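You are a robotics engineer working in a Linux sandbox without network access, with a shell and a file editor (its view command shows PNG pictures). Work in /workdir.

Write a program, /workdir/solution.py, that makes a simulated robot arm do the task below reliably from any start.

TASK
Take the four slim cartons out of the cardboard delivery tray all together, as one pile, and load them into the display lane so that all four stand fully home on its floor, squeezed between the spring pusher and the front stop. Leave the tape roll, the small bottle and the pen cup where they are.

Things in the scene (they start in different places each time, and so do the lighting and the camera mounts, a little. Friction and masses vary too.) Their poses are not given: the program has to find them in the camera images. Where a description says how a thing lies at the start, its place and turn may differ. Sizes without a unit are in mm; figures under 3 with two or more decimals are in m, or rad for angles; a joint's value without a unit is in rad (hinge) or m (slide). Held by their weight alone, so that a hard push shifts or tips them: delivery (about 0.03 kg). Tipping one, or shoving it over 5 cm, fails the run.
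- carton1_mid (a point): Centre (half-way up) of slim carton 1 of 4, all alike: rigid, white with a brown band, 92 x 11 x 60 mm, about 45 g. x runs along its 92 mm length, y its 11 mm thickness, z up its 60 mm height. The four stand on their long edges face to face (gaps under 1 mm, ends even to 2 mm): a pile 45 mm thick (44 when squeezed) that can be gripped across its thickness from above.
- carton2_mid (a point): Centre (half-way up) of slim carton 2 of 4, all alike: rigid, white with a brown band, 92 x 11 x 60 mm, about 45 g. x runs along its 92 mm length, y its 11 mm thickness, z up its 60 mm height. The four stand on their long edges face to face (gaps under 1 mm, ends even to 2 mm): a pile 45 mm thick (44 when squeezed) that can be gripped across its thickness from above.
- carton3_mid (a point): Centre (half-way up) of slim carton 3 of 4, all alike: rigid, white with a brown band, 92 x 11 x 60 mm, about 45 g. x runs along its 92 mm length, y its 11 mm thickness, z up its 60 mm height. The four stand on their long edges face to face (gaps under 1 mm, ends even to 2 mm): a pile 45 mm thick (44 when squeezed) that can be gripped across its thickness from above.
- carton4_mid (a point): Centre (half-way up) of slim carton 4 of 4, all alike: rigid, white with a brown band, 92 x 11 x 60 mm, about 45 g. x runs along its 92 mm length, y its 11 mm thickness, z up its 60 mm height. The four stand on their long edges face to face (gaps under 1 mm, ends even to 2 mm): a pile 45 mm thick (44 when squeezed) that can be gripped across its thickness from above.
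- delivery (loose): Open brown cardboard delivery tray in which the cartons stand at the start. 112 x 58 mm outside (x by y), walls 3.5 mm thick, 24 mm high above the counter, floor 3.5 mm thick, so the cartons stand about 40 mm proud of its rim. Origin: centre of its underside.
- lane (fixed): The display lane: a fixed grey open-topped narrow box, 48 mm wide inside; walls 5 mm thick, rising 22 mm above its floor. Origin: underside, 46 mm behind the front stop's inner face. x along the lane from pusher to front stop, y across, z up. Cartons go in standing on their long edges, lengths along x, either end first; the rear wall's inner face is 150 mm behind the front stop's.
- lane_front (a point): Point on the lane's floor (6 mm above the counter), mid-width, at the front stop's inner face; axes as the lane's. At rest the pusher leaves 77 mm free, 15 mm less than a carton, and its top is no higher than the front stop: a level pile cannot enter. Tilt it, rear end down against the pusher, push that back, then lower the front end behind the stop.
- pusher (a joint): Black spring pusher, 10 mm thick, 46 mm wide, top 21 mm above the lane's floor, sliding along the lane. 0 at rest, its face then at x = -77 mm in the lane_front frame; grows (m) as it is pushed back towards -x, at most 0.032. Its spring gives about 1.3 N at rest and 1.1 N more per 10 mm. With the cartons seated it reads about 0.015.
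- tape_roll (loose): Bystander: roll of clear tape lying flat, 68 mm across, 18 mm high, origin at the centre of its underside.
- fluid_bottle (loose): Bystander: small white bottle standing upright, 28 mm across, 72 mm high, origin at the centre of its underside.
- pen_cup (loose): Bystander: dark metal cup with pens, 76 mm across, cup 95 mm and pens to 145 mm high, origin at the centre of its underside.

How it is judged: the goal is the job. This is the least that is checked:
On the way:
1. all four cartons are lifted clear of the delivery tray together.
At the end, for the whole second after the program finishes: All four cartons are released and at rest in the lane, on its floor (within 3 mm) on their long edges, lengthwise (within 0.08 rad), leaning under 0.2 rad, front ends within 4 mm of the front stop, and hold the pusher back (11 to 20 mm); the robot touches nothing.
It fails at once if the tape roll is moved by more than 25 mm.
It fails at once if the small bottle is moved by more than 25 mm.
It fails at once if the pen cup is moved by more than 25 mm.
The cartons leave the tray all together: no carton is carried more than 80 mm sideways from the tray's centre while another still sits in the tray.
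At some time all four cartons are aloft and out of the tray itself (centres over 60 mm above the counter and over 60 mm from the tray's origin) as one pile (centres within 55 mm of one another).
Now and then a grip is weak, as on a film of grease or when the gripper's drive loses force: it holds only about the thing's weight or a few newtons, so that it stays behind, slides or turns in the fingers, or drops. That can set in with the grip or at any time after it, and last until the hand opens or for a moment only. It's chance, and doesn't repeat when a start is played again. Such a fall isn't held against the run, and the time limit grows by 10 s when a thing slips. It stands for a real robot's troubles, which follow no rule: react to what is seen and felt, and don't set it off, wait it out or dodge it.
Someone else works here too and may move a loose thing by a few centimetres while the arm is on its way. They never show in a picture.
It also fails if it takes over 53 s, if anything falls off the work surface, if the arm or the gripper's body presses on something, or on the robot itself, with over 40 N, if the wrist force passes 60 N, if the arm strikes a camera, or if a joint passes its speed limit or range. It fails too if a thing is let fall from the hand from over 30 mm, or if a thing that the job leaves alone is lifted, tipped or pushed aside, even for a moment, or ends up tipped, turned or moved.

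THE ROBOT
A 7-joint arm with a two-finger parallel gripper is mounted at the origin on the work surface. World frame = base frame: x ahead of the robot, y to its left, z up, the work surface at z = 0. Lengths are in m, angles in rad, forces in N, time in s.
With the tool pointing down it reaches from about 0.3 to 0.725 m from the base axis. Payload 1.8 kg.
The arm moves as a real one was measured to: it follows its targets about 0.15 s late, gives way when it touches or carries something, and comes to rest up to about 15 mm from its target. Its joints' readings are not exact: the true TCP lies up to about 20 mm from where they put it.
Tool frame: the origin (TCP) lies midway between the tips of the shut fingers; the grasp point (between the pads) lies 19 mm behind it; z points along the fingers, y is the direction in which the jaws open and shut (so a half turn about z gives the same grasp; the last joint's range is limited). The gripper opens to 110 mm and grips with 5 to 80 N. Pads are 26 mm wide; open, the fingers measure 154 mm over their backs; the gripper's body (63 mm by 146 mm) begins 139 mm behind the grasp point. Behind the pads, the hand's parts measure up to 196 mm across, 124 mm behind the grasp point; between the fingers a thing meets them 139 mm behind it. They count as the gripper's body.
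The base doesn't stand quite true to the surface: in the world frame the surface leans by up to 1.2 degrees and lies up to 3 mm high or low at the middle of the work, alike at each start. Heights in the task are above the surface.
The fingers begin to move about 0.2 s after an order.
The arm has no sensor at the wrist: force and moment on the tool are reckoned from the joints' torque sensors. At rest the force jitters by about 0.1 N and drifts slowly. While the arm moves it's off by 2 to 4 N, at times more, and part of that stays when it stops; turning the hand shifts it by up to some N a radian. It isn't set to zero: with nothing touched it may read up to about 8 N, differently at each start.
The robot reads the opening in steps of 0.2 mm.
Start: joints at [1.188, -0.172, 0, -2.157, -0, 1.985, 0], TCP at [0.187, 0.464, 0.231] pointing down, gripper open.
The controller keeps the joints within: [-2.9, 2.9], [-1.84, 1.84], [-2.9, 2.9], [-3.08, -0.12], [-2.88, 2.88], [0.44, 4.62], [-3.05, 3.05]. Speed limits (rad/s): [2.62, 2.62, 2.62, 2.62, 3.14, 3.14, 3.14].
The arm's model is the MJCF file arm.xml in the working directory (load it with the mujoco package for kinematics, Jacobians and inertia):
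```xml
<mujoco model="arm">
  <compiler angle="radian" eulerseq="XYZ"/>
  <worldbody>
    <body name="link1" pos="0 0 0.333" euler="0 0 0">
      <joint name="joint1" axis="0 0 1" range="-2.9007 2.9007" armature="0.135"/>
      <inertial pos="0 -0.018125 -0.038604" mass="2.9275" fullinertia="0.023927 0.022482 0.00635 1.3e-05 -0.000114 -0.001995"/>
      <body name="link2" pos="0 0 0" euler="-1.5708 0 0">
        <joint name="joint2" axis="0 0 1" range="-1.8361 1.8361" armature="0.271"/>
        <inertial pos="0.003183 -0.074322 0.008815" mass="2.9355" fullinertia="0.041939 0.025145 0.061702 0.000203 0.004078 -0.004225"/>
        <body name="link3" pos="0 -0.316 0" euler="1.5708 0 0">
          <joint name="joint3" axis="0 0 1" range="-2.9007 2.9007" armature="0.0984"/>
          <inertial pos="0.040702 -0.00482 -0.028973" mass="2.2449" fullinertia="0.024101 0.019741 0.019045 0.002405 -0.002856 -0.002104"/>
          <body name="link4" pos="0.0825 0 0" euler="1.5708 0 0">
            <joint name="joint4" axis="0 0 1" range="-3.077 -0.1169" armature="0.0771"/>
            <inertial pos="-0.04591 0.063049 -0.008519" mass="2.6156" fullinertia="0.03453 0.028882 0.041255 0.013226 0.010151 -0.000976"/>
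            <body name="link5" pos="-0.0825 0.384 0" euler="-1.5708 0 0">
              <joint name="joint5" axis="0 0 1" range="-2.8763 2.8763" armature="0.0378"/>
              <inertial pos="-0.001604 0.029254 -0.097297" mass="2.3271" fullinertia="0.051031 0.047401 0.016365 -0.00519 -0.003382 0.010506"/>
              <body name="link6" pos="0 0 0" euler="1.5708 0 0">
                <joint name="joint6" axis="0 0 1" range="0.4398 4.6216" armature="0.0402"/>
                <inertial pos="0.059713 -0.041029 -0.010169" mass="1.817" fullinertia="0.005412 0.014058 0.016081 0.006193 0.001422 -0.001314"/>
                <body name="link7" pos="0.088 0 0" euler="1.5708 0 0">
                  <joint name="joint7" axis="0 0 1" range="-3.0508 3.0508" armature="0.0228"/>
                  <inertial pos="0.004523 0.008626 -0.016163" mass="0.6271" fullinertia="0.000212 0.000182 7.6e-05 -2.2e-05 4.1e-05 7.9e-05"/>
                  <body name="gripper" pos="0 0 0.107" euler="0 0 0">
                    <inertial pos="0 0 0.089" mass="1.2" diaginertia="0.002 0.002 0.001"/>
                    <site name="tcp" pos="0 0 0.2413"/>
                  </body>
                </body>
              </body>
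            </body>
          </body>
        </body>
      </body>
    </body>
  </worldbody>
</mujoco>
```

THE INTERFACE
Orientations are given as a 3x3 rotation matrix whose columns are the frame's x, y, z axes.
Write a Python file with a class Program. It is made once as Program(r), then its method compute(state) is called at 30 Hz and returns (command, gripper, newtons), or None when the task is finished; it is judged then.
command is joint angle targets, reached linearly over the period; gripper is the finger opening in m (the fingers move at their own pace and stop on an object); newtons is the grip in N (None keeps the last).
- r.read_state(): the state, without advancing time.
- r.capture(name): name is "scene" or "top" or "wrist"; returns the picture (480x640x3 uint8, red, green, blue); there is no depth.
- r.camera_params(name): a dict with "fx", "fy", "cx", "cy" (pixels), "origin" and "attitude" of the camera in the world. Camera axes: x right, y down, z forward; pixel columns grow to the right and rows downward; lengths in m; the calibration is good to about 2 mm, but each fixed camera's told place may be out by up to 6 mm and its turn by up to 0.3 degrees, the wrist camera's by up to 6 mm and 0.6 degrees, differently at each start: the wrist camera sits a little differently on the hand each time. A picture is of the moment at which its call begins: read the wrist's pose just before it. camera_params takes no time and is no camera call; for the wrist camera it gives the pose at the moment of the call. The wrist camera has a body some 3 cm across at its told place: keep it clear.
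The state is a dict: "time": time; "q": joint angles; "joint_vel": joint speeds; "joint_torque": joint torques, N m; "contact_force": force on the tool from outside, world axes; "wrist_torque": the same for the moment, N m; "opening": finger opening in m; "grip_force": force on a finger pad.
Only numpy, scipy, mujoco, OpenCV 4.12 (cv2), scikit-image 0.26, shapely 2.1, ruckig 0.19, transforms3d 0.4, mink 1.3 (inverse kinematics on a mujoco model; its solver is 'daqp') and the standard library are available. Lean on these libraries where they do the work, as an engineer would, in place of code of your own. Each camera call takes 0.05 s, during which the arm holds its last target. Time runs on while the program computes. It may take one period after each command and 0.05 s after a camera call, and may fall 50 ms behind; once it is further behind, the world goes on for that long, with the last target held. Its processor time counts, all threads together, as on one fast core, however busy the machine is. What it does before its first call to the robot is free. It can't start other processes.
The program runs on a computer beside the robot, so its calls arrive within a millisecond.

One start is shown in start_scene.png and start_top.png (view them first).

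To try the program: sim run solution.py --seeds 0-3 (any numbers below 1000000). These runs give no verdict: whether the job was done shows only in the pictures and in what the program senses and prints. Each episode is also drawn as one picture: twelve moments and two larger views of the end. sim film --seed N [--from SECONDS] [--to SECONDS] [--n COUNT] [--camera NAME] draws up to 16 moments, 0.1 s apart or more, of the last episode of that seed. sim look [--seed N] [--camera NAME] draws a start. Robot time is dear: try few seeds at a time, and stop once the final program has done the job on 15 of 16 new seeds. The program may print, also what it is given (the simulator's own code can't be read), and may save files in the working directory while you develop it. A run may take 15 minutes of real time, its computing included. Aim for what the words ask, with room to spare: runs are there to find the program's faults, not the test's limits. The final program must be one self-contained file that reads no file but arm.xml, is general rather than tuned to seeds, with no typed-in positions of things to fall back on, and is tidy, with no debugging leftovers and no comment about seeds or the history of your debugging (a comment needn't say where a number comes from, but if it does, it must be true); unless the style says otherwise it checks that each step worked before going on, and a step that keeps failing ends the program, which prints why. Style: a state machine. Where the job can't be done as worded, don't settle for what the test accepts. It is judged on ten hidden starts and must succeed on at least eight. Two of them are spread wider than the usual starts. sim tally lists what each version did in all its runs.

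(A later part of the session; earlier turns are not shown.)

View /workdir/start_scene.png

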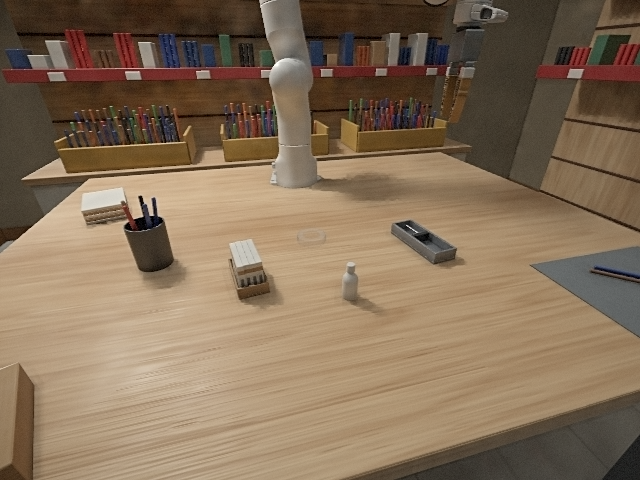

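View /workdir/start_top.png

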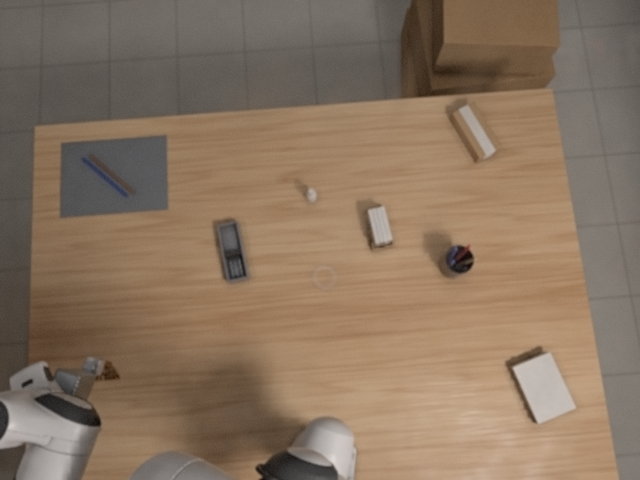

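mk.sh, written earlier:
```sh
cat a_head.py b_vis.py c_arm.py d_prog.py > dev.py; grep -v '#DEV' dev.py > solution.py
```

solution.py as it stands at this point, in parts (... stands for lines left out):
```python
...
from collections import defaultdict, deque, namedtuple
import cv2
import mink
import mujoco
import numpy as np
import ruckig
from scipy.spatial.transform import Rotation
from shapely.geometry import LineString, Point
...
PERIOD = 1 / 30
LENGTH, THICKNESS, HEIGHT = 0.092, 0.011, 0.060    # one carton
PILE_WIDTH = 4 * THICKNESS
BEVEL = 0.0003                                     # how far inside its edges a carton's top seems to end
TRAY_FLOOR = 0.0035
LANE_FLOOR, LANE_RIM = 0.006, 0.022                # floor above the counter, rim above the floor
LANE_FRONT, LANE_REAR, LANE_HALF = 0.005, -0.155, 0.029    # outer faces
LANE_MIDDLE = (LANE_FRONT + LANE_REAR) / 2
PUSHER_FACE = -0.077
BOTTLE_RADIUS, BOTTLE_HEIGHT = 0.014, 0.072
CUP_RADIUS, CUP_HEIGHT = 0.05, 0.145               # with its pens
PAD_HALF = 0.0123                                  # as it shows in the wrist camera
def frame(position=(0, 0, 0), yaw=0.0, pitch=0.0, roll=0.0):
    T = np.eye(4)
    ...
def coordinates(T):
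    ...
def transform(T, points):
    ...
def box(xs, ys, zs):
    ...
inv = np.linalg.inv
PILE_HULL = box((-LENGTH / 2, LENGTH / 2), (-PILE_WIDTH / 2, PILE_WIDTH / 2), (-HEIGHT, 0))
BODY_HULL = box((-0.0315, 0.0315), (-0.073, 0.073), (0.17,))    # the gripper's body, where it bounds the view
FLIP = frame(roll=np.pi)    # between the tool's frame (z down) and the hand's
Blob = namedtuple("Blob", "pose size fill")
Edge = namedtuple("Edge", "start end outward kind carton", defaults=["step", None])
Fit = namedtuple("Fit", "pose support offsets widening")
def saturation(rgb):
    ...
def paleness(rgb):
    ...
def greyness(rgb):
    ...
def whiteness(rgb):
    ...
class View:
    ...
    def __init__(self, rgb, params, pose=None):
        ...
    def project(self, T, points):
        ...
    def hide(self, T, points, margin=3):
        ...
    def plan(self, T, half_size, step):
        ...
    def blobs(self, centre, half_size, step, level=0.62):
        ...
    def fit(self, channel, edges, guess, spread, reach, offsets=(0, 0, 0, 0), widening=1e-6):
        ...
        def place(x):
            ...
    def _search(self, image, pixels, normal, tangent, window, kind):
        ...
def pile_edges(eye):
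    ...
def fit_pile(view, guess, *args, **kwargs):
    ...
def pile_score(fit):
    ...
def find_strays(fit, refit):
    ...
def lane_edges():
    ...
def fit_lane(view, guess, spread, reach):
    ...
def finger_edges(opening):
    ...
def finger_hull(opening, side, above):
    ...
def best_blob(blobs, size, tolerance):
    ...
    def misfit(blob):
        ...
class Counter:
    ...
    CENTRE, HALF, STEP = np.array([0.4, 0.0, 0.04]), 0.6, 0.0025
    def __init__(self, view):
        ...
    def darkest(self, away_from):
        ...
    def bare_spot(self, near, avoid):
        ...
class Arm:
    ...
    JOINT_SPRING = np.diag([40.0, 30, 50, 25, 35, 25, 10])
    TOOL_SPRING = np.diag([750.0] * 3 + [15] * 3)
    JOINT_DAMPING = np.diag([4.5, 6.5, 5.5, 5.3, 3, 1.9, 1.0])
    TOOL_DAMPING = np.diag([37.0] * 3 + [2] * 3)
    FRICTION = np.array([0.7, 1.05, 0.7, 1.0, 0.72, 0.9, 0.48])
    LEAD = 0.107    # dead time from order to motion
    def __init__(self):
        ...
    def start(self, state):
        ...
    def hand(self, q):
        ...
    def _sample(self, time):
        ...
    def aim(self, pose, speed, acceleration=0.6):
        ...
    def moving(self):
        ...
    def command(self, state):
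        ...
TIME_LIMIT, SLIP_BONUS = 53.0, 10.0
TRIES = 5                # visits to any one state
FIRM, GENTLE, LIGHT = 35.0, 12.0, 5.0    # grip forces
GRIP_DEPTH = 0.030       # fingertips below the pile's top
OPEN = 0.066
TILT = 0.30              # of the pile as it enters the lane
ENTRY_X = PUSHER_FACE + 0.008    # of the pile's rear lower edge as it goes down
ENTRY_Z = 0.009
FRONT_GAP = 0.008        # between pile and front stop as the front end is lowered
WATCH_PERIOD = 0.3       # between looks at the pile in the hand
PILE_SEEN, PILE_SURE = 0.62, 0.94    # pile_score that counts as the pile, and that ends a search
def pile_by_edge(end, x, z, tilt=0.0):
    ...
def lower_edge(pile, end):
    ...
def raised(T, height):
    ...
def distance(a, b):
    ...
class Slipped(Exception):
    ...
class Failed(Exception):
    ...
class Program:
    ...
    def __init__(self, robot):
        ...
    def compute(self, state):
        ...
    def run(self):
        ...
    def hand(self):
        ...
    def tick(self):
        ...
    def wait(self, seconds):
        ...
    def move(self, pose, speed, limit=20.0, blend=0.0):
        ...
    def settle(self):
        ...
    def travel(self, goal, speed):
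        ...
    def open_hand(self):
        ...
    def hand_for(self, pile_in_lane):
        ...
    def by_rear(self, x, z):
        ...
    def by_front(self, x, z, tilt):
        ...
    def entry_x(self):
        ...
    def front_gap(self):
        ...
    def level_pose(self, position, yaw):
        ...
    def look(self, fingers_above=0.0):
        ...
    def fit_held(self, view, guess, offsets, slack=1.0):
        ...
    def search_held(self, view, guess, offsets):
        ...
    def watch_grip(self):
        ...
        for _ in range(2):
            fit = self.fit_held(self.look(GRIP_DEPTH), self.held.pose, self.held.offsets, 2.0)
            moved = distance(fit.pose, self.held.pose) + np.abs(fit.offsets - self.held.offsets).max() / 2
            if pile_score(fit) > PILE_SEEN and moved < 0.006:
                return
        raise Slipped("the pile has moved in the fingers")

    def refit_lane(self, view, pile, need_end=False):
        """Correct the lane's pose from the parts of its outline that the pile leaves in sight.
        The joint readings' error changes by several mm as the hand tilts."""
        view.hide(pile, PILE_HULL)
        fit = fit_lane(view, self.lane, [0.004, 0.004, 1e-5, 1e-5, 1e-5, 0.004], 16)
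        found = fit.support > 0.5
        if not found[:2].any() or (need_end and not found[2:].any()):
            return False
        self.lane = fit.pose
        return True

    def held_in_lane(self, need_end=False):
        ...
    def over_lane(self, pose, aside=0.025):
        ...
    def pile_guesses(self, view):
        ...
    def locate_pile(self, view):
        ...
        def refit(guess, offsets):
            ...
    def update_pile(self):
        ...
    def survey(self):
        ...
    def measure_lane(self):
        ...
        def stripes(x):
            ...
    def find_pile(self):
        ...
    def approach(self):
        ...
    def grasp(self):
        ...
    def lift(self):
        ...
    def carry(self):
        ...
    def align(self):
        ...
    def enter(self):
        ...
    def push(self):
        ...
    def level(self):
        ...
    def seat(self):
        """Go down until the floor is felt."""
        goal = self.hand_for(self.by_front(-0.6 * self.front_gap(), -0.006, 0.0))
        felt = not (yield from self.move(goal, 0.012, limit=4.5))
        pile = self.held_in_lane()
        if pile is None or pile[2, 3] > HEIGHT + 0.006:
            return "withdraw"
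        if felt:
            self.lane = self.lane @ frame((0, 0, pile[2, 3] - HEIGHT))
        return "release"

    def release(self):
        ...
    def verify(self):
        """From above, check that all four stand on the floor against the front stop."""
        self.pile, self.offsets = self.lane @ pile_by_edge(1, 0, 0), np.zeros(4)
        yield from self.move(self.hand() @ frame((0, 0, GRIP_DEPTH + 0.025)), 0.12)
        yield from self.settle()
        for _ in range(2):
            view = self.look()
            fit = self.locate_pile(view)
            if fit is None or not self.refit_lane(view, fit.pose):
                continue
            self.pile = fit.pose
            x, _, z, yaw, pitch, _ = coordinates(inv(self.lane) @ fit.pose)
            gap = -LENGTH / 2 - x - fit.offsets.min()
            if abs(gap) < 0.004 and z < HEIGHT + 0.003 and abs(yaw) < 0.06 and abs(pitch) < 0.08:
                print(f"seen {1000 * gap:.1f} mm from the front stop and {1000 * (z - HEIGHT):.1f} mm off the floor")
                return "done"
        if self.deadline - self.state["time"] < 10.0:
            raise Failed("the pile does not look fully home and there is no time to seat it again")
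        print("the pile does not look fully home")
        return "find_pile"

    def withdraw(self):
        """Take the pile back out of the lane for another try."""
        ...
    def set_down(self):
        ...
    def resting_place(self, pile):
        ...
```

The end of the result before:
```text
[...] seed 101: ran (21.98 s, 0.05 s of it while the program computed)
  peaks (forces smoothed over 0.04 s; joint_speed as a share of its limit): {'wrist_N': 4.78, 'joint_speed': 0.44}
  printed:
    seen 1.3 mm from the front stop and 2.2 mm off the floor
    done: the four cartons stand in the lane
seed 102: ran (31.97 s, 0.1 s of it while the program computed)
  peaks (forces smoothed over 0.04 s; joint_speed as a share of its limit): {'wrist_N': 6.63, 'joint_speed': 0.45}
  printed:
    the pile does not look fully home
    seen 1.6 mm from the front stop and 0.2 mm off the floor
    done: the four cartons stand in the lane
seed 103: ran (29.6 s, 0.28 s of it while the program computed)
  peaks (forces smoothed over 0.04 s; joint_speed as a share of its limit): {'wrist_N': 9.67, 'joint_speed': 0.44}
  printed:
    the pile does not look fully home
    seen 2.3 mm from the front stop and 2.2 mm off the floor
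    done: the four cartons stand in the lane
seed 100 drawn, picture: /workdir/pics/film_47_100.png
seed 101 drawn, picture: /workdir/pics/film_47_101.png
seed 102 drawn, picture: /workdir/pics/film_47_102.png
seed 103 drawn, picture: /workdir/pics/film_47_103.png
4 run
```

```bash
cd /workdir && sim run dev.py --seeds 100,103 2>&1 | cut -c1-260; cat dv.py side.py
```

View /workdir/pics/film_47_103.png

```text
seed 100: ran (31.94 s, 0.07 s of it while the program computed)
  peaks (forces smoothed over 0.04 s; joint_speed as a share of its limit): {'wrist_N': 6.62, 'joint_speed': 0.45}
  printed:
    tag 644_-283
    0.03 survey [-1.4  0.7 -0.4 -3.9  0.  -2.3] [1.  1.  1.  0.8 1.  1. ]
    3.17 measure_lane [ 658.3 -286.9   17.5 -331.   -11.   -11.4] [1. 1. 1. 1.]
    5.45 find_pile locate [14.7  4.4  0.8] 1.0 0.021 [648.6 163.5  75.9  19.   -7.  -14.5] [1. 1. 1. 1. 1. 1. 1. 1. 1. 1. 1. 1. 1.] [-0.7  0.  -0.2  0.8]
    6.47 approach locate [-2.4  0.9 -4.3] 1.0 0.027 [646.2 164.4  71.6  18.8  -8.8 -14.7] [1. 1. 1. 1. 1. 1. 1. 1. 1. 1. 1. 1. 1.] [-0.8 -0.  -0.1  0.9]
    8.55 grasp held [ -2.4   0.1  30.4  -0.6 -20.9  -0.1] [1.  0.1 1.  1.  1.  1.  1.  1.  1.  1.  1.  1.  1. ] [-0.6  0.  -0.1  0.6] 0.042098 34.9945645263422
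    13.07 carry lane [-1.5  1.7  0.   2.1  0.   0. ] [1.  1.  0.7 1. ]
    13.07 carry    rel [ -24.4   -2.5   62.3   -3.  -299.1   -0.1] [-1.3 -1.3 -3.5]
    14.31 align    rel [  18.7   -0.9   55.8   -0.9 -295.9    0.5] [-0.5 -1.3 -3.8]
    15.47 enter    rel [  19.8   -0.2   35.6   -0.2 -300.4    0.3] [-1.2 -1.  -4.4]
    16.82 push    rel [  -6.2    0.4   39.    -0.  -306.7   -0.8] [ 3.5 -1.8 -3.2]
    17.86 level    rel [  -7.1   -0.1   25.5   -3.9 -181.3   -0.3] [ 3.2 -2.8 -1.9]
    20.39 seat blocked [-1.6 -0.1  6.2 -2.2 -1.1 -0.2]
    20.39 seat    rel [-7.2 -0.3  0.2 -2.4 -1.1 -0.2] [-0.5 -0.3  2.9]
    22.98 verify locate [-1.4 -0.7  3. ] 0.98 0.006 [ 613.  -270.1   80.2 -335.1  -55.9  -11.9] [1.  1.  1.  1.  1.  1.  1.  1.  1.  1.  1.  1.  0.8] [ 0.1 -0.  -0.1  0. ]
    22.98 verify FINAL [  2.2   3.   -6.9 -44.9] [ 0.1 -0.  -0.1  0. ] worst watch [ 2.6 18.3]
    23.02 verify locate [-0.1 -0.   0.6] 1.0 0.004 [ 613.  -270.1   80.8 -336.5  -69.6  -12.9] [1. 1. 1. 1. 1. 1. 1. 1. 1. 1. 1. 1. 1.] [-0.1 -0.1  0.1  0.1]
    23.02 verify FINAL [  2.3   3.6  -7.6 -58.6] [-0.1 -0.1  0.1  0.1] worst watch [ 2.6 18.3]
    the pile does not look fully home
    24.27 find_pile locate [ 0.9 -1.5  1.4] 1.0 0.003 [ 613.9 -271.6   82.2 -338.3  -75.8  -13.5] [1. 1. 1. 1. 1. 1. 1. 1. 1. 1. 1. 1. 1.] [-0.   0.1  0.  -0. ]
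    25.36 approach locate [-0.9  1.4 -1.3] 1.0 0.007 [ 613.  -270.2   80.9 -337.7  -68.2  -12.2] [1. 1. 1. 1. 1. 1. 1. 1. 1. 1. 1. 1. 1.] [ 0.   0.  -0.1  0. ]
    27.41 grasp held [ -2.4   0.1  26.8   2.7 -11.5  -0.2] [1.  1.  1.  1.  1.  1.  1.  1.  1.  1.  1.  1.  0.8] [-0.2 -0.1  0.   0.3] 0.041904 34.996546580752295
    27.94 seat blocked [ 1.5 -0.2  6.3 -4.4 -7.5 -0.2]
    27.94 seat    rel [-2.3 -1.1  0.6 -6.6 -7.5 -0.3] [-0.6 -1.3  3.7]
    30.59 verify locate [-1.8 -1.2  1. ] 0.98 0.001 [ 612.6 -270.7   78.4 -336.3  -38.1  -12.4] [1.  1.  1.  1.  1.  1.  1.  1.  1.  1.  1.  1.  0.8] [-0.1 -0.  -0.   0.1]
    30.59 verify FINAL [  2.1   1.   -7.3 -27. ] [-0.1 -0.  -0.   0.1] worst watch [ 2.6 18.3]
    seen 2.1 mm from the front stop and 1.0 mm off the floor
    done: the four cartons stand in the lane
seed 103: ran (29.72 s, 0.33 s of it while the program computed)
  peaks (forces smoothed over 0.04 s; joint_speed as a share of its limit): {'wrist_N': 8.27, 'joint_speed': 0.44}
  printed:
    tag 648_133
    0.03 survey [ 0.  -3.1  1.  -4.1  1.4 -2.9] [1.  1.  1.  0.1 1.  0.9]
    2.00 measure_lane [664.1 119.8  11.9 243.6  -2.4  -2.5] [1. 1. 1. 1.]
    3.95 find_pile locate [  6.7 -17.7   4.4] 1.0 0.015 [ 452.5 -101.7   73.8  465.    -2.3   -3.9] [ 1.  1.  1.  1.  1. nan  1.  1.  1.  1.  1.  1.  1.] [ 0.1  1.1 -0.6 -0.6]
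    5.07 approach locate [-1.4  0.9 -3.4] 0.96 0.017 [ 451.1 -100.8   70.4  467.    -3.    -3. ] [1.  0.2 1.  1.  1.  1.  1.  1.  1.  1.  1.  1.  1. ] [-0.1  1.1 -0.6 -0.5]
    7.15 grasp held [-0.8  1.5 29.   1.  16.3 -0.2] [1.  0.4 1.  1.  1.  1.  1.  1.  1.  1.  1.  1.  1. ] [ 0.3  0.9 -0.6 -0.6] 0.042292 34.973164312541485
    10.95 carry lane [0.2 1.4 0.  2.1 0.  0. ] [1.  1.  1.  0.9]
    10.95 carry    rel [ -27.8   -0.4   62.3    1.1 -296.7    0.3] [-1.2 -1.3  1.3]
    12.27 align    rel [  20.8    0.3   55.6    1.6 -296.4    0.4] [-1.2 -2.4  0.7]
    13.40 enter    rel [  19.     0.2   35.7    1.9 -301.7   -0.4] [-1.1 -1.2  0.2]
    14.75 push    rel [  -6.9    0.6   38.7   -0.1 -305.3   -0.2] [ 2.  -0.5  0.4]
    15.78 level    rel [  -6.3    0.5   26.    -2.9 -182.2   -0.1] [ 3. -1.  3.]
    18.63 seat blocked [-0.1  0.3  5.5  0.7 -1.9 -0.4]
    18.63 seat    rel [-7.3  0.2 -0.4 -0.9 -1.9 -0.4] [ 0.2 -1.7  8.8]
    21.32 verify locate [-0.3 -1.6  5.3] 1.0 -0.001 [618.3 108.   76.6 242.5 -50.7  -3.7] [1. 1. 1. 1. 1. 1. 1. 1. 1. 1. 1. 1. 1.] [-0.   0.   0.1 -0.1]
    21.32 verify FINAL [  1.2   5.3  -3.  -48.3] [-0.   0.   0.1 -0.1] worst watch [ 1.1 11.6]
    21.37 verify locate [-0.8 -0.2 -0.4] 1.0 0.001 [617.5 107.8  76.2 240.3 -78.3  -4.8] [1. 1. 1. 1. 1. 1. 1. 1. 1. 1. 1. 1. 1.] [ 0.  0. -0. -0.]
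    21.37 verify FINAL [  1.9   4.9  -3.8 -75.9] [ 0.  0. -0. -0.] worst watch [ 1.1 11.6]
    the pile does not look fully home
    22.62 find_pile locate [ 1.5 -0.7  0.9] 1.0 -0.002 [619.  107.1  77.1 239.8 -56.1  -5.6] [1. 1. 1. 1. 1. 1. 1. 1. 1. 1. 1. 1. 1.] [ 0.   0.  -0.  -0.1]
    23.67 approach locate [-1.5  0.7 -3.3] 1.0 0.002 [617.4 107.8  73.8 243.1 -37.6  -3.8] [1. 1. 1. 1. 1. 1. 1. 1. 1. 1. 1. 1. 1.] [-0.1 -0.1  0.   0.1]
    25.75 grasp held [-1.3  1.1 28.3  2.2  6.6 -0.1] [1.  0.1 1.  1.  1.  1.  1.  1.  1.  1.  1.  1.  0.8] [-0.4 -0.1  0.2  0.3] 0.042098 34.99505538493395
    26.16 seat blocked [ 2.1  0.3  6.2  2.5  4.8 -0.9]
    26.16 seat    rel [-2.9 -0.4  0.  -2.7  4.8 -0.9] [-2.1 -1.7  8.9]
    28.38 verify locate [-1.4 -1.6  2.3] 1.0 0.002 [617.3 107.9  73.9 243.3 -45.8  -3.8] [1. 1. 1. 1. 1. 1. 1. 1. 1. 1. 1. 1. 1.] [-0.1 -0.   0.   0.1]
    28.38 verify FINAL [  2.6   2.4  -3.  -43.4] [-0.1 -0.   0.   0.1] worst watch [ 1.1 11.6]
    seen 2.6 mm from the front stop and 2.4 mm off the floor
    done: the four cartons stand in the lane
seed 100 drawn, picture: /workdir/pics/film_49_100.png
seed 103 drawn, picture: /workdir/pics/film_49_103.png
2 run
import cv2,numpy as np
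def draw(v,roi=(170,60,420,400),k=3):
    x0,y0,x1,y1=roi
    im=cv2.resize(v.rgb[y0:y1,x0:x1,::-1].copy(),None,fx=k,fy=k,interpolation=cv2.INTER_CUBIC)
    for pix,gap,n,seen,found,miss,own in getattr(v,'dbg',[]):
        for p,s,f in zip(pix,seen,found):
            c=((p-[x0,y0]+.5)*k-.5); cv2.circle(im,tuple(np.round(c).astype(int).tolist()),1,(0,255,0) if f else (0,0,255) if s else (255,0,0),-1)
    return im
def res(v):
    pix,gap,n,seen,found,miss,own=v.dbg[-1]
    return np.array([np.median(miss[(own==i)&seen]) if ((own==i)&seen).any() else np.nan for i in range(own.max()+1)])
def sheet(ims,cols,name='m.png'):
    ims=list(ims)
    while len(ims)%cols: ims.append(ims[0]*0)
    cv2.imwrite(name,np.vstack([np.hstack(ims[i:i+cols]) for i in range(0,len(ims),cols)]))
import pickle,types
def load(tag):
    S=[];V=[]
    with open(f'd/run_{tag}.pkl','rb') as f:
        while 1:
            try:p=pickle.load(f)
            except Exception:break
            if p[0]=='s':S.append(p[1:])
            else:V.append((p[1],p[2],types.SimpleNamespace(**p[3])))
    import glob
    for n in sorted(glob.glob(f'd/v_{tag}_*')):
        p=pickle.load(open(n,'rb'));V.append((p[1],p[2],types.SimpleNamespace(**p[3])))
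    return S,V
def show(tag,t0=0,t1=99,cols=6,k=2,roi=(205,90,365,430),n=18):
    S,V=load(tag);o=[]
    V=[v for v in V if t0<=v[1]['time']<=t1]
    if len(V)>n:V=[V[int(i)] for i in np.linspace(0,len(V)-1,n)]
    for n,st,v in V:
        im=draw(v,roi,k);cv2.putText(im,f"{st['time']:.2f} {n}",(3,15),0,.55,(255,255,255),1);o.append(im)
    sheet(o,cols)
exec(open('a_head.py').read()+open('b_vis.py').read())
from dv import *
import sys
o=[]
for tag in sys.argv[1:]:
    S,V=load(tag);w=V[-1][2]
    v=View(w.rgb,dict(fx=w.K[0,0],fy=w.K[1,1],cx=w.K[0,2],cy=w.K[1,2]),w.pose)
    if not hasattr(w,'s'):continue
    p=v.plan(w.lane@frame((-.055,w.s*.022,.03),roll=np.pi/2),.075,.000125)[::-1,:,::-1][300:950].copy()
    cv2.putText(p,tag,(3,25),0,.8,(255,255,255),2);o.append(cv2.resize(p,None,fx=.75,fy=.75))
sheet(o,2)
```

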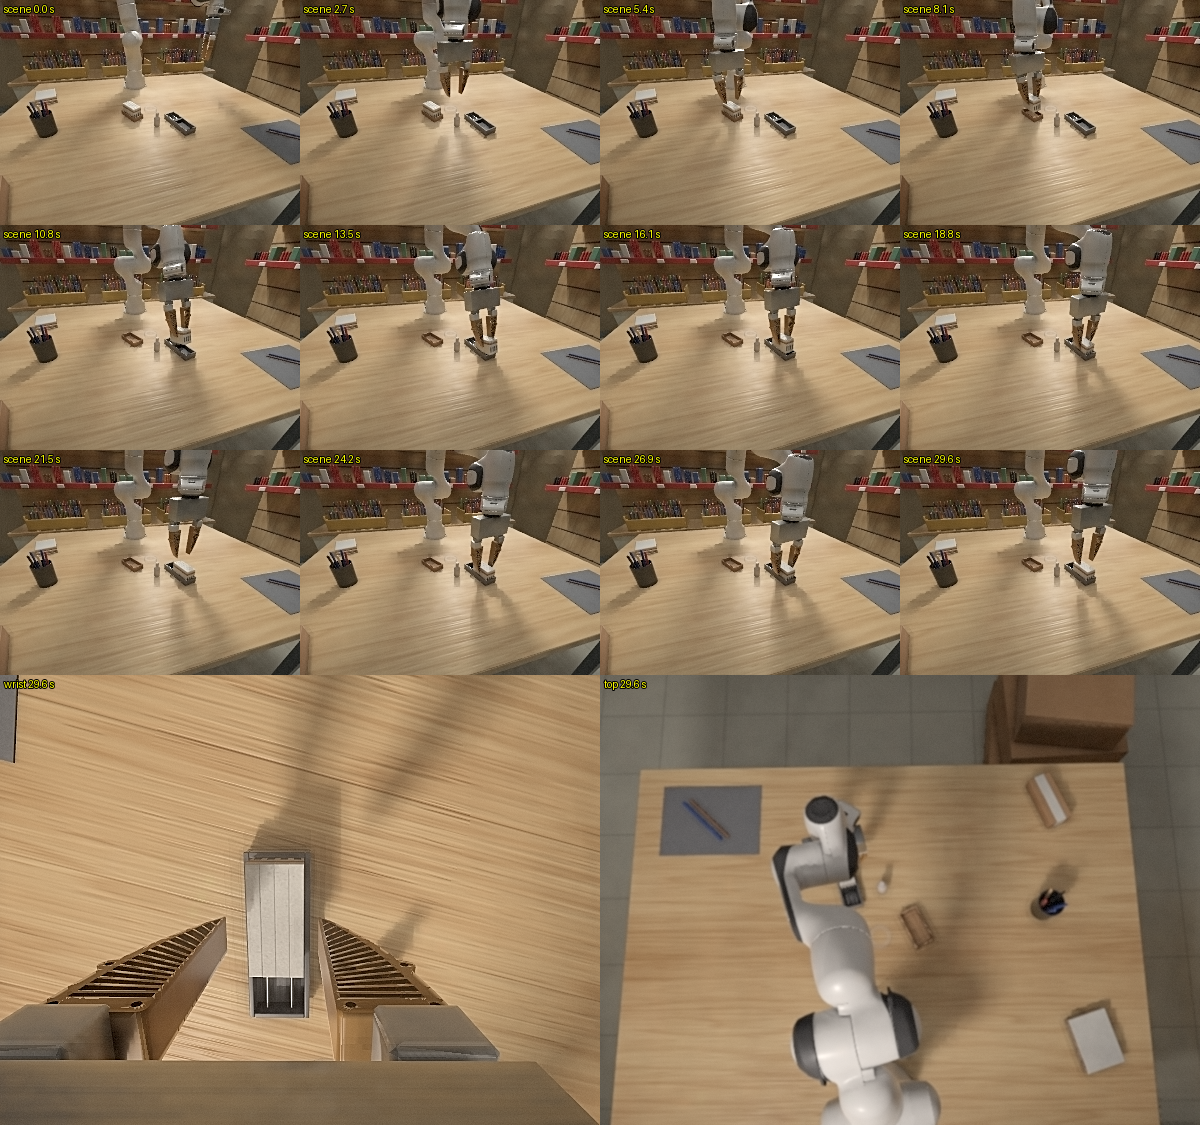

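```bash
cd /workdir && python - <<'E'
s=open('dev.py').read()
s=s.replace("SIDE=0","SIDE=1").replace("if abs(gap) < 0.004 and z < HEIGHT + 0.003 and abs(yaw) < 0.06 and abs(pitch) < 0.08:","if True:")
open('sv.py','w').write(s)
E
sim run sv.py --seeds 100,103 2>&1 | grep -E "seed|tag|FINAL|seat" | cut -c1-200; python side.py 644_-283 648_133
```

View /workdir/m.png

```text
seed 100: ran (26.62 s, 0.08 s of it while the program computed)
    tag 644_-283
    20.40 seat blocked [-1.6 -0.1  6.2 -2.  -1.  -0.1]
    20.40 seat    rel [-7.2 -0.3  0.3 -1.8 -1.  -0.1] [-0.6 -0.3  2.7]
    22.98 verify FINAL [  2.2   3.1  -6.8 -46.3] [ 0.1 -0.  -0.1  0.1] worst watch [ 2.7 20. ]
seed 103: ran (25.02 s, 0.25 s of it while the program computed)
    tag 648_133
    18.63 seat blocked [-0.1  0.3  5.5  0.7 -1.9 -0.4]
    18.63 seat    rel [-7.3  0.2 -0.4 -0.9 -1.9 -0.4] [ 0.2 -1.7  8.8]
    21.32 verify FINAL [  1.2   5.3  -3.  -48.3] [-0.   0.   0.1 -0.1] worst watch [ 1.1 11.6]
seed 100 drawn, picture: /workdir/pics/film_51_100.png
seed 103 drawn, picture: /workdir/pics/film_51_103.png
```

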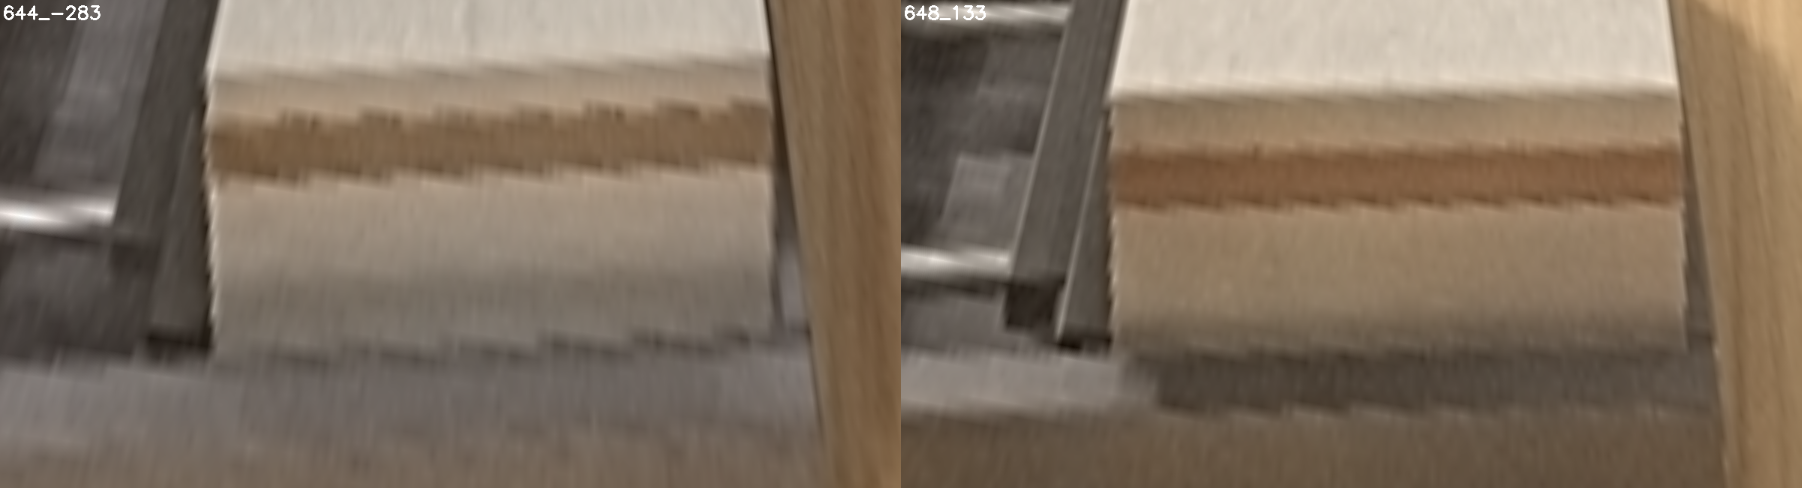

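```bash
cd /workdir && cat > vt.py <<'E'
exec(open('a_head.py').read()+open('b_vis.py').read())
from dv import *
import sys
np.set_printoptions(precision=1,suppress=True,linewidth=200)
o=[]
for tag in sys.argv[1:]:
    S,V=load(tag);lane=V[-1][2].lane
    w=[v for v in V if v[0]=='verify'][0][2]
    v=View(w.rgb,dict(fx=w.K[0,0],fy=w.K[1,1],cx=w.K[0,2],cy=w.K[1,2]),w.pose)
    print(tag,'eye',(inv(lane)@w.pose)[:3,3]*1e3,w.K[0,0])
    g=lane@frame((-.046,0,.06))
    for wid,pit in((.01,.05),(.05,.05),(.05,.003),(.01,.003)):
        f=fit_pile(v,g,[.01,.01,.01,.005,pit,.1],6,widening=wid)
        print(wid,pit,coordinates(inv(g)@f.pose)*1e3,round(f.widening,3),round(pile_score(f),2),res(v))
    o.append(draw(v,(220,150,340,360),5))
    f=fit_lane(v,lane,[.004,.004,.01,1e-5,1e-5,.004],4);print('lane free z',coordinates(inv(lane)@f.pose)*1e3,f.support)
sheet(o,2)
E
python vt.py 644_-283 648_133
```

View /workdir/m.png

```text
644_-283 eye [ 24.5 -22.4 298.3] 348.9711424854391
0.01 0.05 [ -2.1  -0.4   3.1  -6.8 -46.4  -0.7] 0.006 0.98 [-0.1  0.3  0.   0.1  0.1 -0.  -0.1 -0.1  0.  -0.  -0.1 -0.1 -0.2]
0.05 0.05 [ -2.4  -0.2   1.7  -4.8 -28.1  -0.8] 0.013 1.0 [-0.1  0.2 -0.   0.1  0.2  0.  -0.  -0.   0.   0.  -0.  -0.  -0.1]
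0.05 0.003 [-2.6 -0.1 -0.1 -1.4 -0.2 -0.7] 0.019 1.0 [-0.1  0.2 -0.   0.1  0.2  0.  -0.  -0.   0.   0.  -0.  -0.1 -0. ]
0.01 0.003 [-2.5 -0.1  0.2 -1.  -0.5 -0.2] 0.015 0.98 [-0.   0.3  0.   0.1  0.1 -0.1 -0.1 -0.1 -0.  -0.1 -0.1 -0.2 -0.5]
lane free z [-1.1  0.2 -1.3  0.5 -0.  -0. ] [1. 1. 1. 1.]
648_133 eye [ 12.5 -19.3 300. ] 348.9711424854391
0.01 0.05 [ -1.1  -0.9   5.3  -3.  -48.5  -1.2] -0.001 1.0 [-0.2  0.3 -0.1  0.2  0.2  0.2 -0.   0.1 -0.2  0.1 -0.   0.  -0.1]
0.05 0.05 [ -1.1  -0.9   5.5  -3.2 -51.1  -1.2] -0.002 1.0 [-0.2  0.3 -0.1  0.2  0.2  0.1 -0.   0.1 -0.2  0.1 -0.   0.  -0.1]
0.05 0.003 [-1.5 -0.6  2.2  1.6 -0.3 -0.9] 0.012 1.0 [-0.6  0.4 -0.1  0.2  0.2  0.1 -0.   0.1 -0.2  0.1 -0.   0.1 -0.1]
0.01 0.003 [-1.5 -0.7  2.3  1.9 -0.5 -0.7] 0.008 1.0 [-0.3  0.5 -0.1  0.2  0.1  0.1 -0.1  0.  -0.2  0.1 -0.1  0.  -0.2]
lane free z [-0.9  0.1 -1.2 -1.  -0.   0. ] [1. 1. 1. 1.]
```

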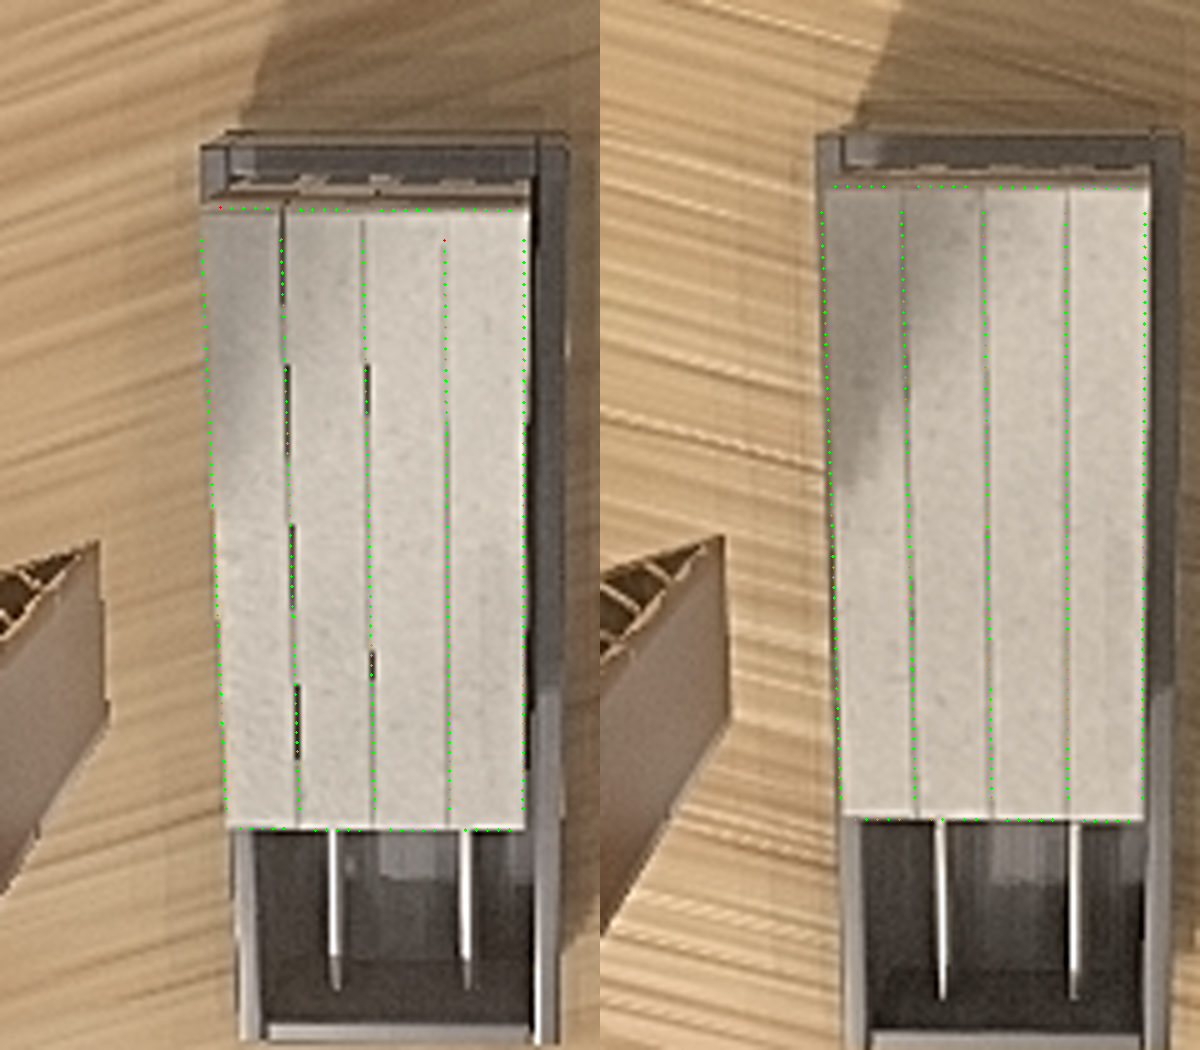

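```bash
cd /workdir && python - <<'E'
p='d_prog.py';s=open(p).read()
a=s.index("            self.pile = fit.pose\n            x, _, z, yaw, pitch, _ = coordinates(inv(self.lane) @ fit.pose)")
b=s.index("                print(f\"seen {1000")
s=s[:a]+'''            self.pile = fit.pose
            _, _, _, yaw, pitch, _ = coordinates(inv(self.lane) @ fit.pose)
            # A small slope can't be told from cartons that fan out. With the pile taken as level,
            # a raised front end shows as a gap and a raised rear end as height.
            level = self.level_pose(fit.pose[:3, 3], coordinates(fit.pose)[3])
            fit = fit_pile(view, level, [0.01, 0.01, 0.01, 0.003, 0.003, 0.1], 4, fit.offsets, widening=0.05)
            x, _, z = (inv(self.lane) @ fit.pose)[:3, 3]
            gap = -LENGTH / 2 - x - fit.offsets.min()
            self.say('FINAL',np.array([gap,z-HEIGHT,yaw,pitch])*1e3,fit.offsets*1e3,'worst watch',self.worst)  #DEV
            if abs(gap) < 0.004 and z < HEIGHT + 0.004 and abs(yaw) < 0.06 and abs(pitch) < 0.12:
'''+s[b:]
open(p,'w').write(s)
E
sh mk.sh; awk 'length>120' solution.py; sim run solution.py --seeds 104-107
```

```text
seed 104: ran (23.72 s, 0.06 s of it while the program computed)
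  peaks (forces smoothed over 0.04 s; joint_speed as a share of its limit): {'wrist_N': 4.87, 'joint_speed': 0.44}
  printed:
    seen 1.6 mm from the front stop and 1.7 mm off the floor
    done: the four cartons stand in the lane
seed 105: ran (22.52 s, 0.19 s of it while the program computed)
  peaks (forces smoothed over 0.04 s; joint_speed as a share of its limit): {'wrist_N': 5.77, 'joint_speed': 0.47}
  printed:
    seen 1.4 mm from the front stop and 1.4 mm off the floor
    done: the four cartons stand in the lane
seed 106: ran (23.76 s, 0.06 s of it while the program computed)
  peaks (forces smoothed over 0.04 s; joint_speed as a share of its limit): {'wrist_N': 6.92, 'joint_speed': 0.34}
  printed:
    seen 1.1 mm from the front stop and 2.3 mm off the floor
    done: the four cartons stand in the lane
seed 107: ran (31.27 s, 0.12 s of it while the program computed)
  peaks (forces smoothed over 0.04 s; joint_speed as a share of its limit): {'wrist_N': 7.33, 'joint_speed': 0.45}
  printed:
    the pile does not look fully home
    seen 2.5 mm from the front stop and 0.2 mm off the floor
    done: the four cartons stand in the lane
seed 104 drawn, picture: /workdir/pics/film_55_104.png
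seed 105 drawn, picture: /workdir/pics/film_55_105.png
seed 106 drawn, picture: /workdir/pics/film_55_106.png
seed 107 drawn, picture: /workdir/pics/film_55_107.png
4 run
```

```bash
cd /workdir && python - <<'E'
s=open('dev.py').read()
s=s.replace("SIDE=0","SIDE=1").replace("if abs(gap) < 0.004 and z < HEIGHT + 0.004 and abs(yaw) < 0.06 and abs(pitch) < 0.12:","if True:")
open('sv.py','w').write(s)
E
sim run sv.py --seeds 107 2>&1 | cut -c1-220 | tee o.txt; t=$(grep tag o.txt | awk '{print $2}'); python vt.py $t; cp m.png m2.png; python side.py $t
```

View /workdir/m.png

View /workdir/m2.png

```text
seed 107: ran (25.97 s, 0.07 s of it while the program computed)
  peaks (forces smoothed over 0.04 s; joint_speed as a share of its limit): {'wrist_N': 7.05, 'joint_speed': 0.45}
  printed:
    tag 646_-186
    0.03 survey [ 2.8 -1.6 -0.6  2.  -1.3  1.7] [1.  1.  0.9 0.2 1.  0.9]
    3.07 measure_lane [ 658.2 -186.9   13.9  164.5   -5.3  -14. ] [1. 1. 1. 1.]
    5.05 find_pile locate [9.3 6.6 1.5] 1.0 0.022 [537.9 110.1  72.9 229.3  -5.  -14.4] [1. 1. 1. 1. 1. 1. 1. 1. 1. 1. 1. 1. 1.] [ 0.5 -0.9 -0.4  0.8]
    6.07 approach locate [-1.9 -0.2 -4.1] 1.0 0.031 [536.  109.9  68.9 229.7  -7.2 -13.8] [1. 1. 1. 1. 1. 1. 1. 1. 1. 1. 1. 1. 1.] [ 0.5 -0.9 -0.4  0.8]
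    8.15 grasp held [ -1.7   0.3  32.3  -1.6 -42.2   0. ] [1. 1. 1. 1. 1. 1. 1. 1. 1. 1. 1. 1. 1.] [ 0.3 -1.  -0.3  1.1] 0.042098 34.99466981946661
    12.26 carry lane [-0.9 -0.3  0.  -0.5  0.   0. ] [1. 1. 1. 1.]
    12.26 carry    rel [ -24.6   -0.    62.1   -1.  -299.3    2. ] [-2.7  0.4 -0.9]
    13.57 align    rel [  19.    -0.7   55.8   -4.  -296.6    1.6] [-3.2  0.4 -0.6]
    14.71 enter    rel [  19.8   -1.1   35.7   -0.7 -301.1   -1.3] [-2.6  0.8 -1.2]
    16.06 push    rel [  -6.4    0.2   38.4    2.4 -305.    -2.5] [ 1.5  1.  -1.7]
    17.09 level    rel [  -7.5   -0.6   25.3   -2.8 -179.9   -2.3] [2.  1.6 0.6]
    19.62 seat blocked [-1.8 -0.2  9.1  1.2 -2.  -2. ]
    19.62 seat    rel [-5.8 -0.3  3.2  0.8 -2.  -2. ] [-0.8  0.7  4.4]
    22.31 verify locate [ 0.6 -0.8  0.5] 1.0 0.007 [ 610.8 -193.7   77.3  162.5  -59.3  -14.8] [1. 1. 1. 1. 1. 1. 1. 1. 1. 1. 1. 1. 1.] [ 0.1  0.1  0.1 -0.2]
    22.31 verify FINAL [  4.1   0.5  -4.6 -54. ] [-0. -0. -0.  0.] worst watch [2.2 4.5]
    seen 4.1 mm from the front stop and 0.5 mm off the floor
    done: the four cartons stand in the lane
seed 107 drawn, picture: /workdir/pics/film_56_107.png
1 run
646_-186 eye [ 22.6 -19.1 294. ] 348.9711424854391
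0.01 0.05 [ -4.1  -0.4   0.5  -4.6 -54.2  -0.8] 0.007 1.0 [-0.1  0.2 -0.   0.1  0.1  0.  -0.  -0.  -0.2  0.  -0.   0.  -0.1]
0.05 0.05 [ -4.3  -0.3  -0.6  -3.5 -40.7  -1. ] 0.012 1.0 [-0.1  0.2 -0.   0.1  0.1  0.1 -0.   0.  -0.1  0.1 -0.   0.  -0.1]
0.05 0.003 [-4.7 -0.1 -3.3  0.1 -0.5 -0.8] 0.024 1.0 [-0.1  0.2 -0.   0.1  0.2  0.   0.   0.  -0.1  0.1 -0.   0.  -0.1]
0.01 0.003 [-4.6 -0.1 -2.9  0.5 -0.9 -0.4] 0.019 1.0 [-0.   0.3 -0.   0.1  0.1 -0.  -0.1 -0.1 -0.3 -0.  -0.1 -0.  -0.2]
lane free z [-3.1 -0.  -4.6  0.2 -0.  -0. ] [1. 1. 1. 1.]
```

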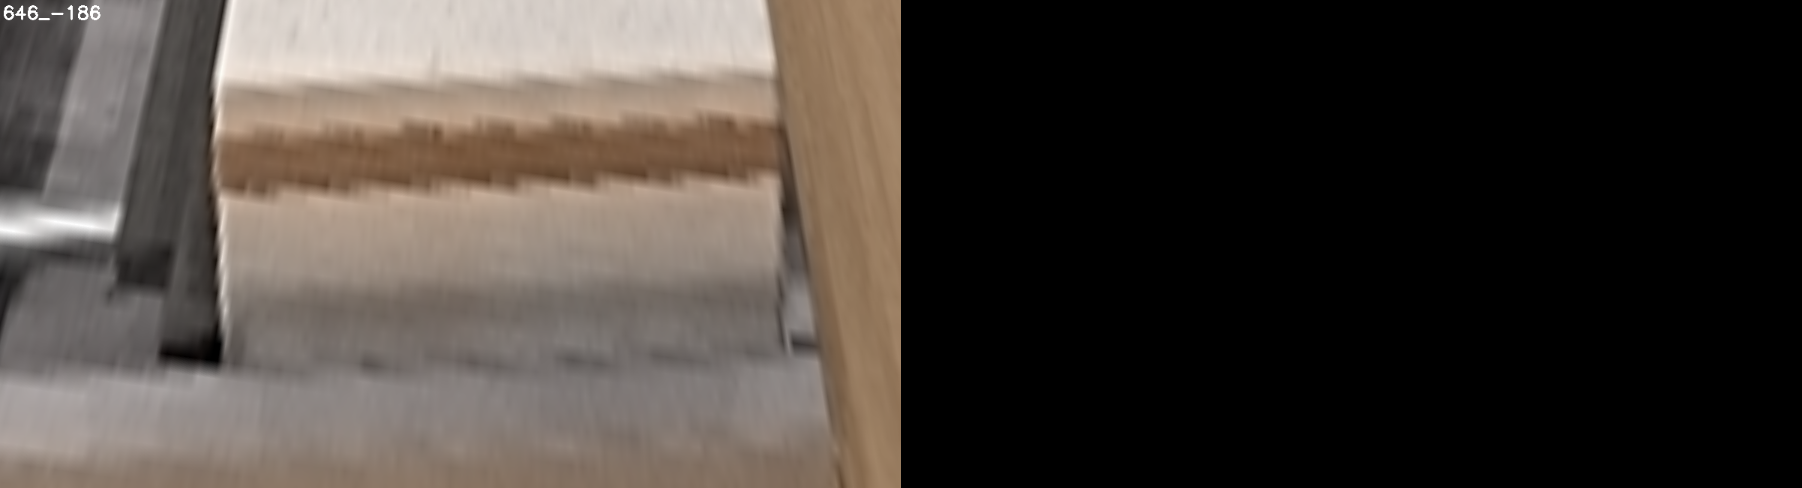

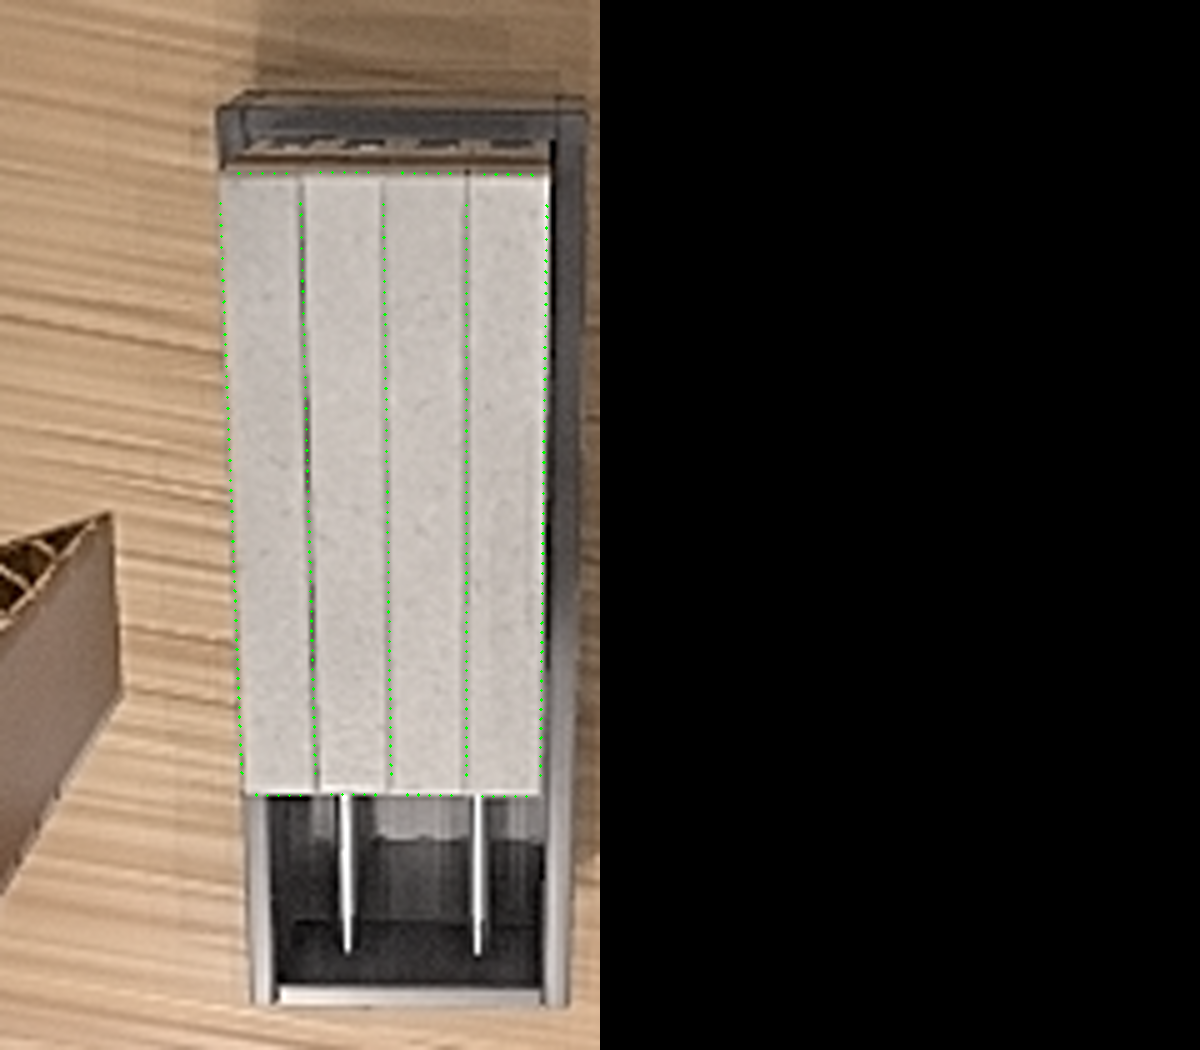

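```bash
cd /workdir && python - <<'E'
p='d_prog.py';s=open(p).read()
a=s.index("            fit = self.locate_pile(view)\n            if fit is None or not self.refit_lane(view, fit.pose):")
b=s.index("                print(f\"seen {1000")
s=s[:a]+'''            fit = self.locate_pile(view)
            if fit is None:
                continue
            self.pile = fit.pose
            # A small slope can't be told from cartons that fan out. With the pile taken as level,
            # a raised front end shows as a gap and a raised rear end as height, both enlarged.
            level = self.level_pose(fit.pose[:3, 3], coordinates(fit.pose)[3])
            fit = fit_pile(view, level, [0.01, 0.01, 0.01, 0.003, 0.003, 0.1], 4, fit.offsets, widening=0.05)
            if not self.refit_lane(view, fit.pose, need_end=True, rise=0.005):
                continue
            _, _, _, yaw, pitch, _ = coordinates(inv(self.lane) @ self.pile)
            x, _, z = (inv(self.lane) @ fit.pose)[:3, 3]
            gap = -LENGTH / 2 - x - fit.offsets.min()
            self.say('FINAL',np.array([gap,z-HEIGHT,yaw,pitch])*1e3,fit.offsets*1e3,'worst watch',self.worst)  #DEV
            if abs(gap) < 0.004 and z < HEIGHT + 0.005 and abs(yaw) < 0.06 and abs(pitch) < 0.12:
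'''+s[b:]
s=s.replace('''def refit_lane(self, view, pile, need_end=False):
        """Correct the lane's pose from the parts of its outline that the pile leaves in sight.
        The joint readings' error changes by several mm as the hand tilts."""''','''def refit_lane(self, view, pile, need_end=False, rise=1e-5):
        """Correct the lane's pose from the parts of its outline that the pile leaves in sight, its
        height by about rise at most. The joint readings' error changes by several mm as the hand tilts."""''')
s=s.replace("[0.004, 0.004, 1e-5, 1e-5, 1e-5, 0.004], 16)","[0.004, 0.004, rise, 1e-5, 1e-5, 0.004], 16)")
s=s.replace('''        if pile is None or pile[2, 3] > HEIGHT + 0.006:
            return "withdraw"
        if felt:
            self.lane = self.lane @ frame((0, 0, pile[2, 3] - HEIGHT))
        return "release"
''','''        if pile is None or pile[2, 3] > HEIGHT + 0.008:
            return "withdraw"
        if felt:
            return "release"
        self.lane = self.lane @ frame((0, 0, -0.004))
        return "seat"
''')
s=s.replace('''print(f"seen {1000 * gap:.1f} mm from the front stop and {1000 * (z - HEIGHT):.1f} mm off the floor")''','''print(f"the camera reads a gap of {1000 * gap:.1f} mm and a height of {1000 * (z - HEIGHT):.1f} mm")''')
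open(p,'w').write(s)
E
sh mk.sh; awk 'length>120' solution.py; sim run solution.py --seeds 108-111
```

```text
seed 108: ran (25.59 s, 0.16 s of it while the program computed)
  peaks (forces smoothed over 0.04 s; joint_speed as a share of its limit): {'wrist_N': 5.84, 'joint_speed': 0.46}
  printed:
    the camera reads a gap of 1.7 mm and a height of 0.8 mm
    done: the four cartons stand in the lane
seed 109: ran (22.62 s, 0.06 s of it while the program computed)
  peaks (forces smoothed over 0.04 s; joint_speed as a share of its limit): {'wrist_N': 4.84, 'joint_speed': 0.44}
  printed:
    the camera reads a gap of 0.1 mm and a height of 2.7 mm
    done: the four cartons stand in the lane
seed 110: ran (21.72 s, 0.15 s of it while the program computed)
  peaks (forces smoothed over 0.04 s; joint_speed as a share of its limit): {'wrist_N': 6.36, 'joint_speed': 0.65}
  printed:
    the camera reads a gap of 1.0 mm and a height of -0.4 mm
    done: the four cartons stand in the lane
seed 111: ran (22.93 s, 0.13 s of it while the program computed)
  peaks (forces smoothed over 0.04 s; joint_speed as a share of its limit): {'wrist_N': 5.26, 'joint_speed': 0.52}
  printed:
    the camera reads a gap of 1.2 mm and a height of 2.8 mm
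    done: the four cartons stand in the lane
seed 108 drawn, picture: /workdir/pics/film_60_108.png
seed 109 drawn, picture: /workdir/pics/film_60_109.png
seed 110 drawn, picture: /workdir/pics/film_60_110.png
seed 111 drawn, picture: /workdir/pics/film_60_111.png
4 run
```

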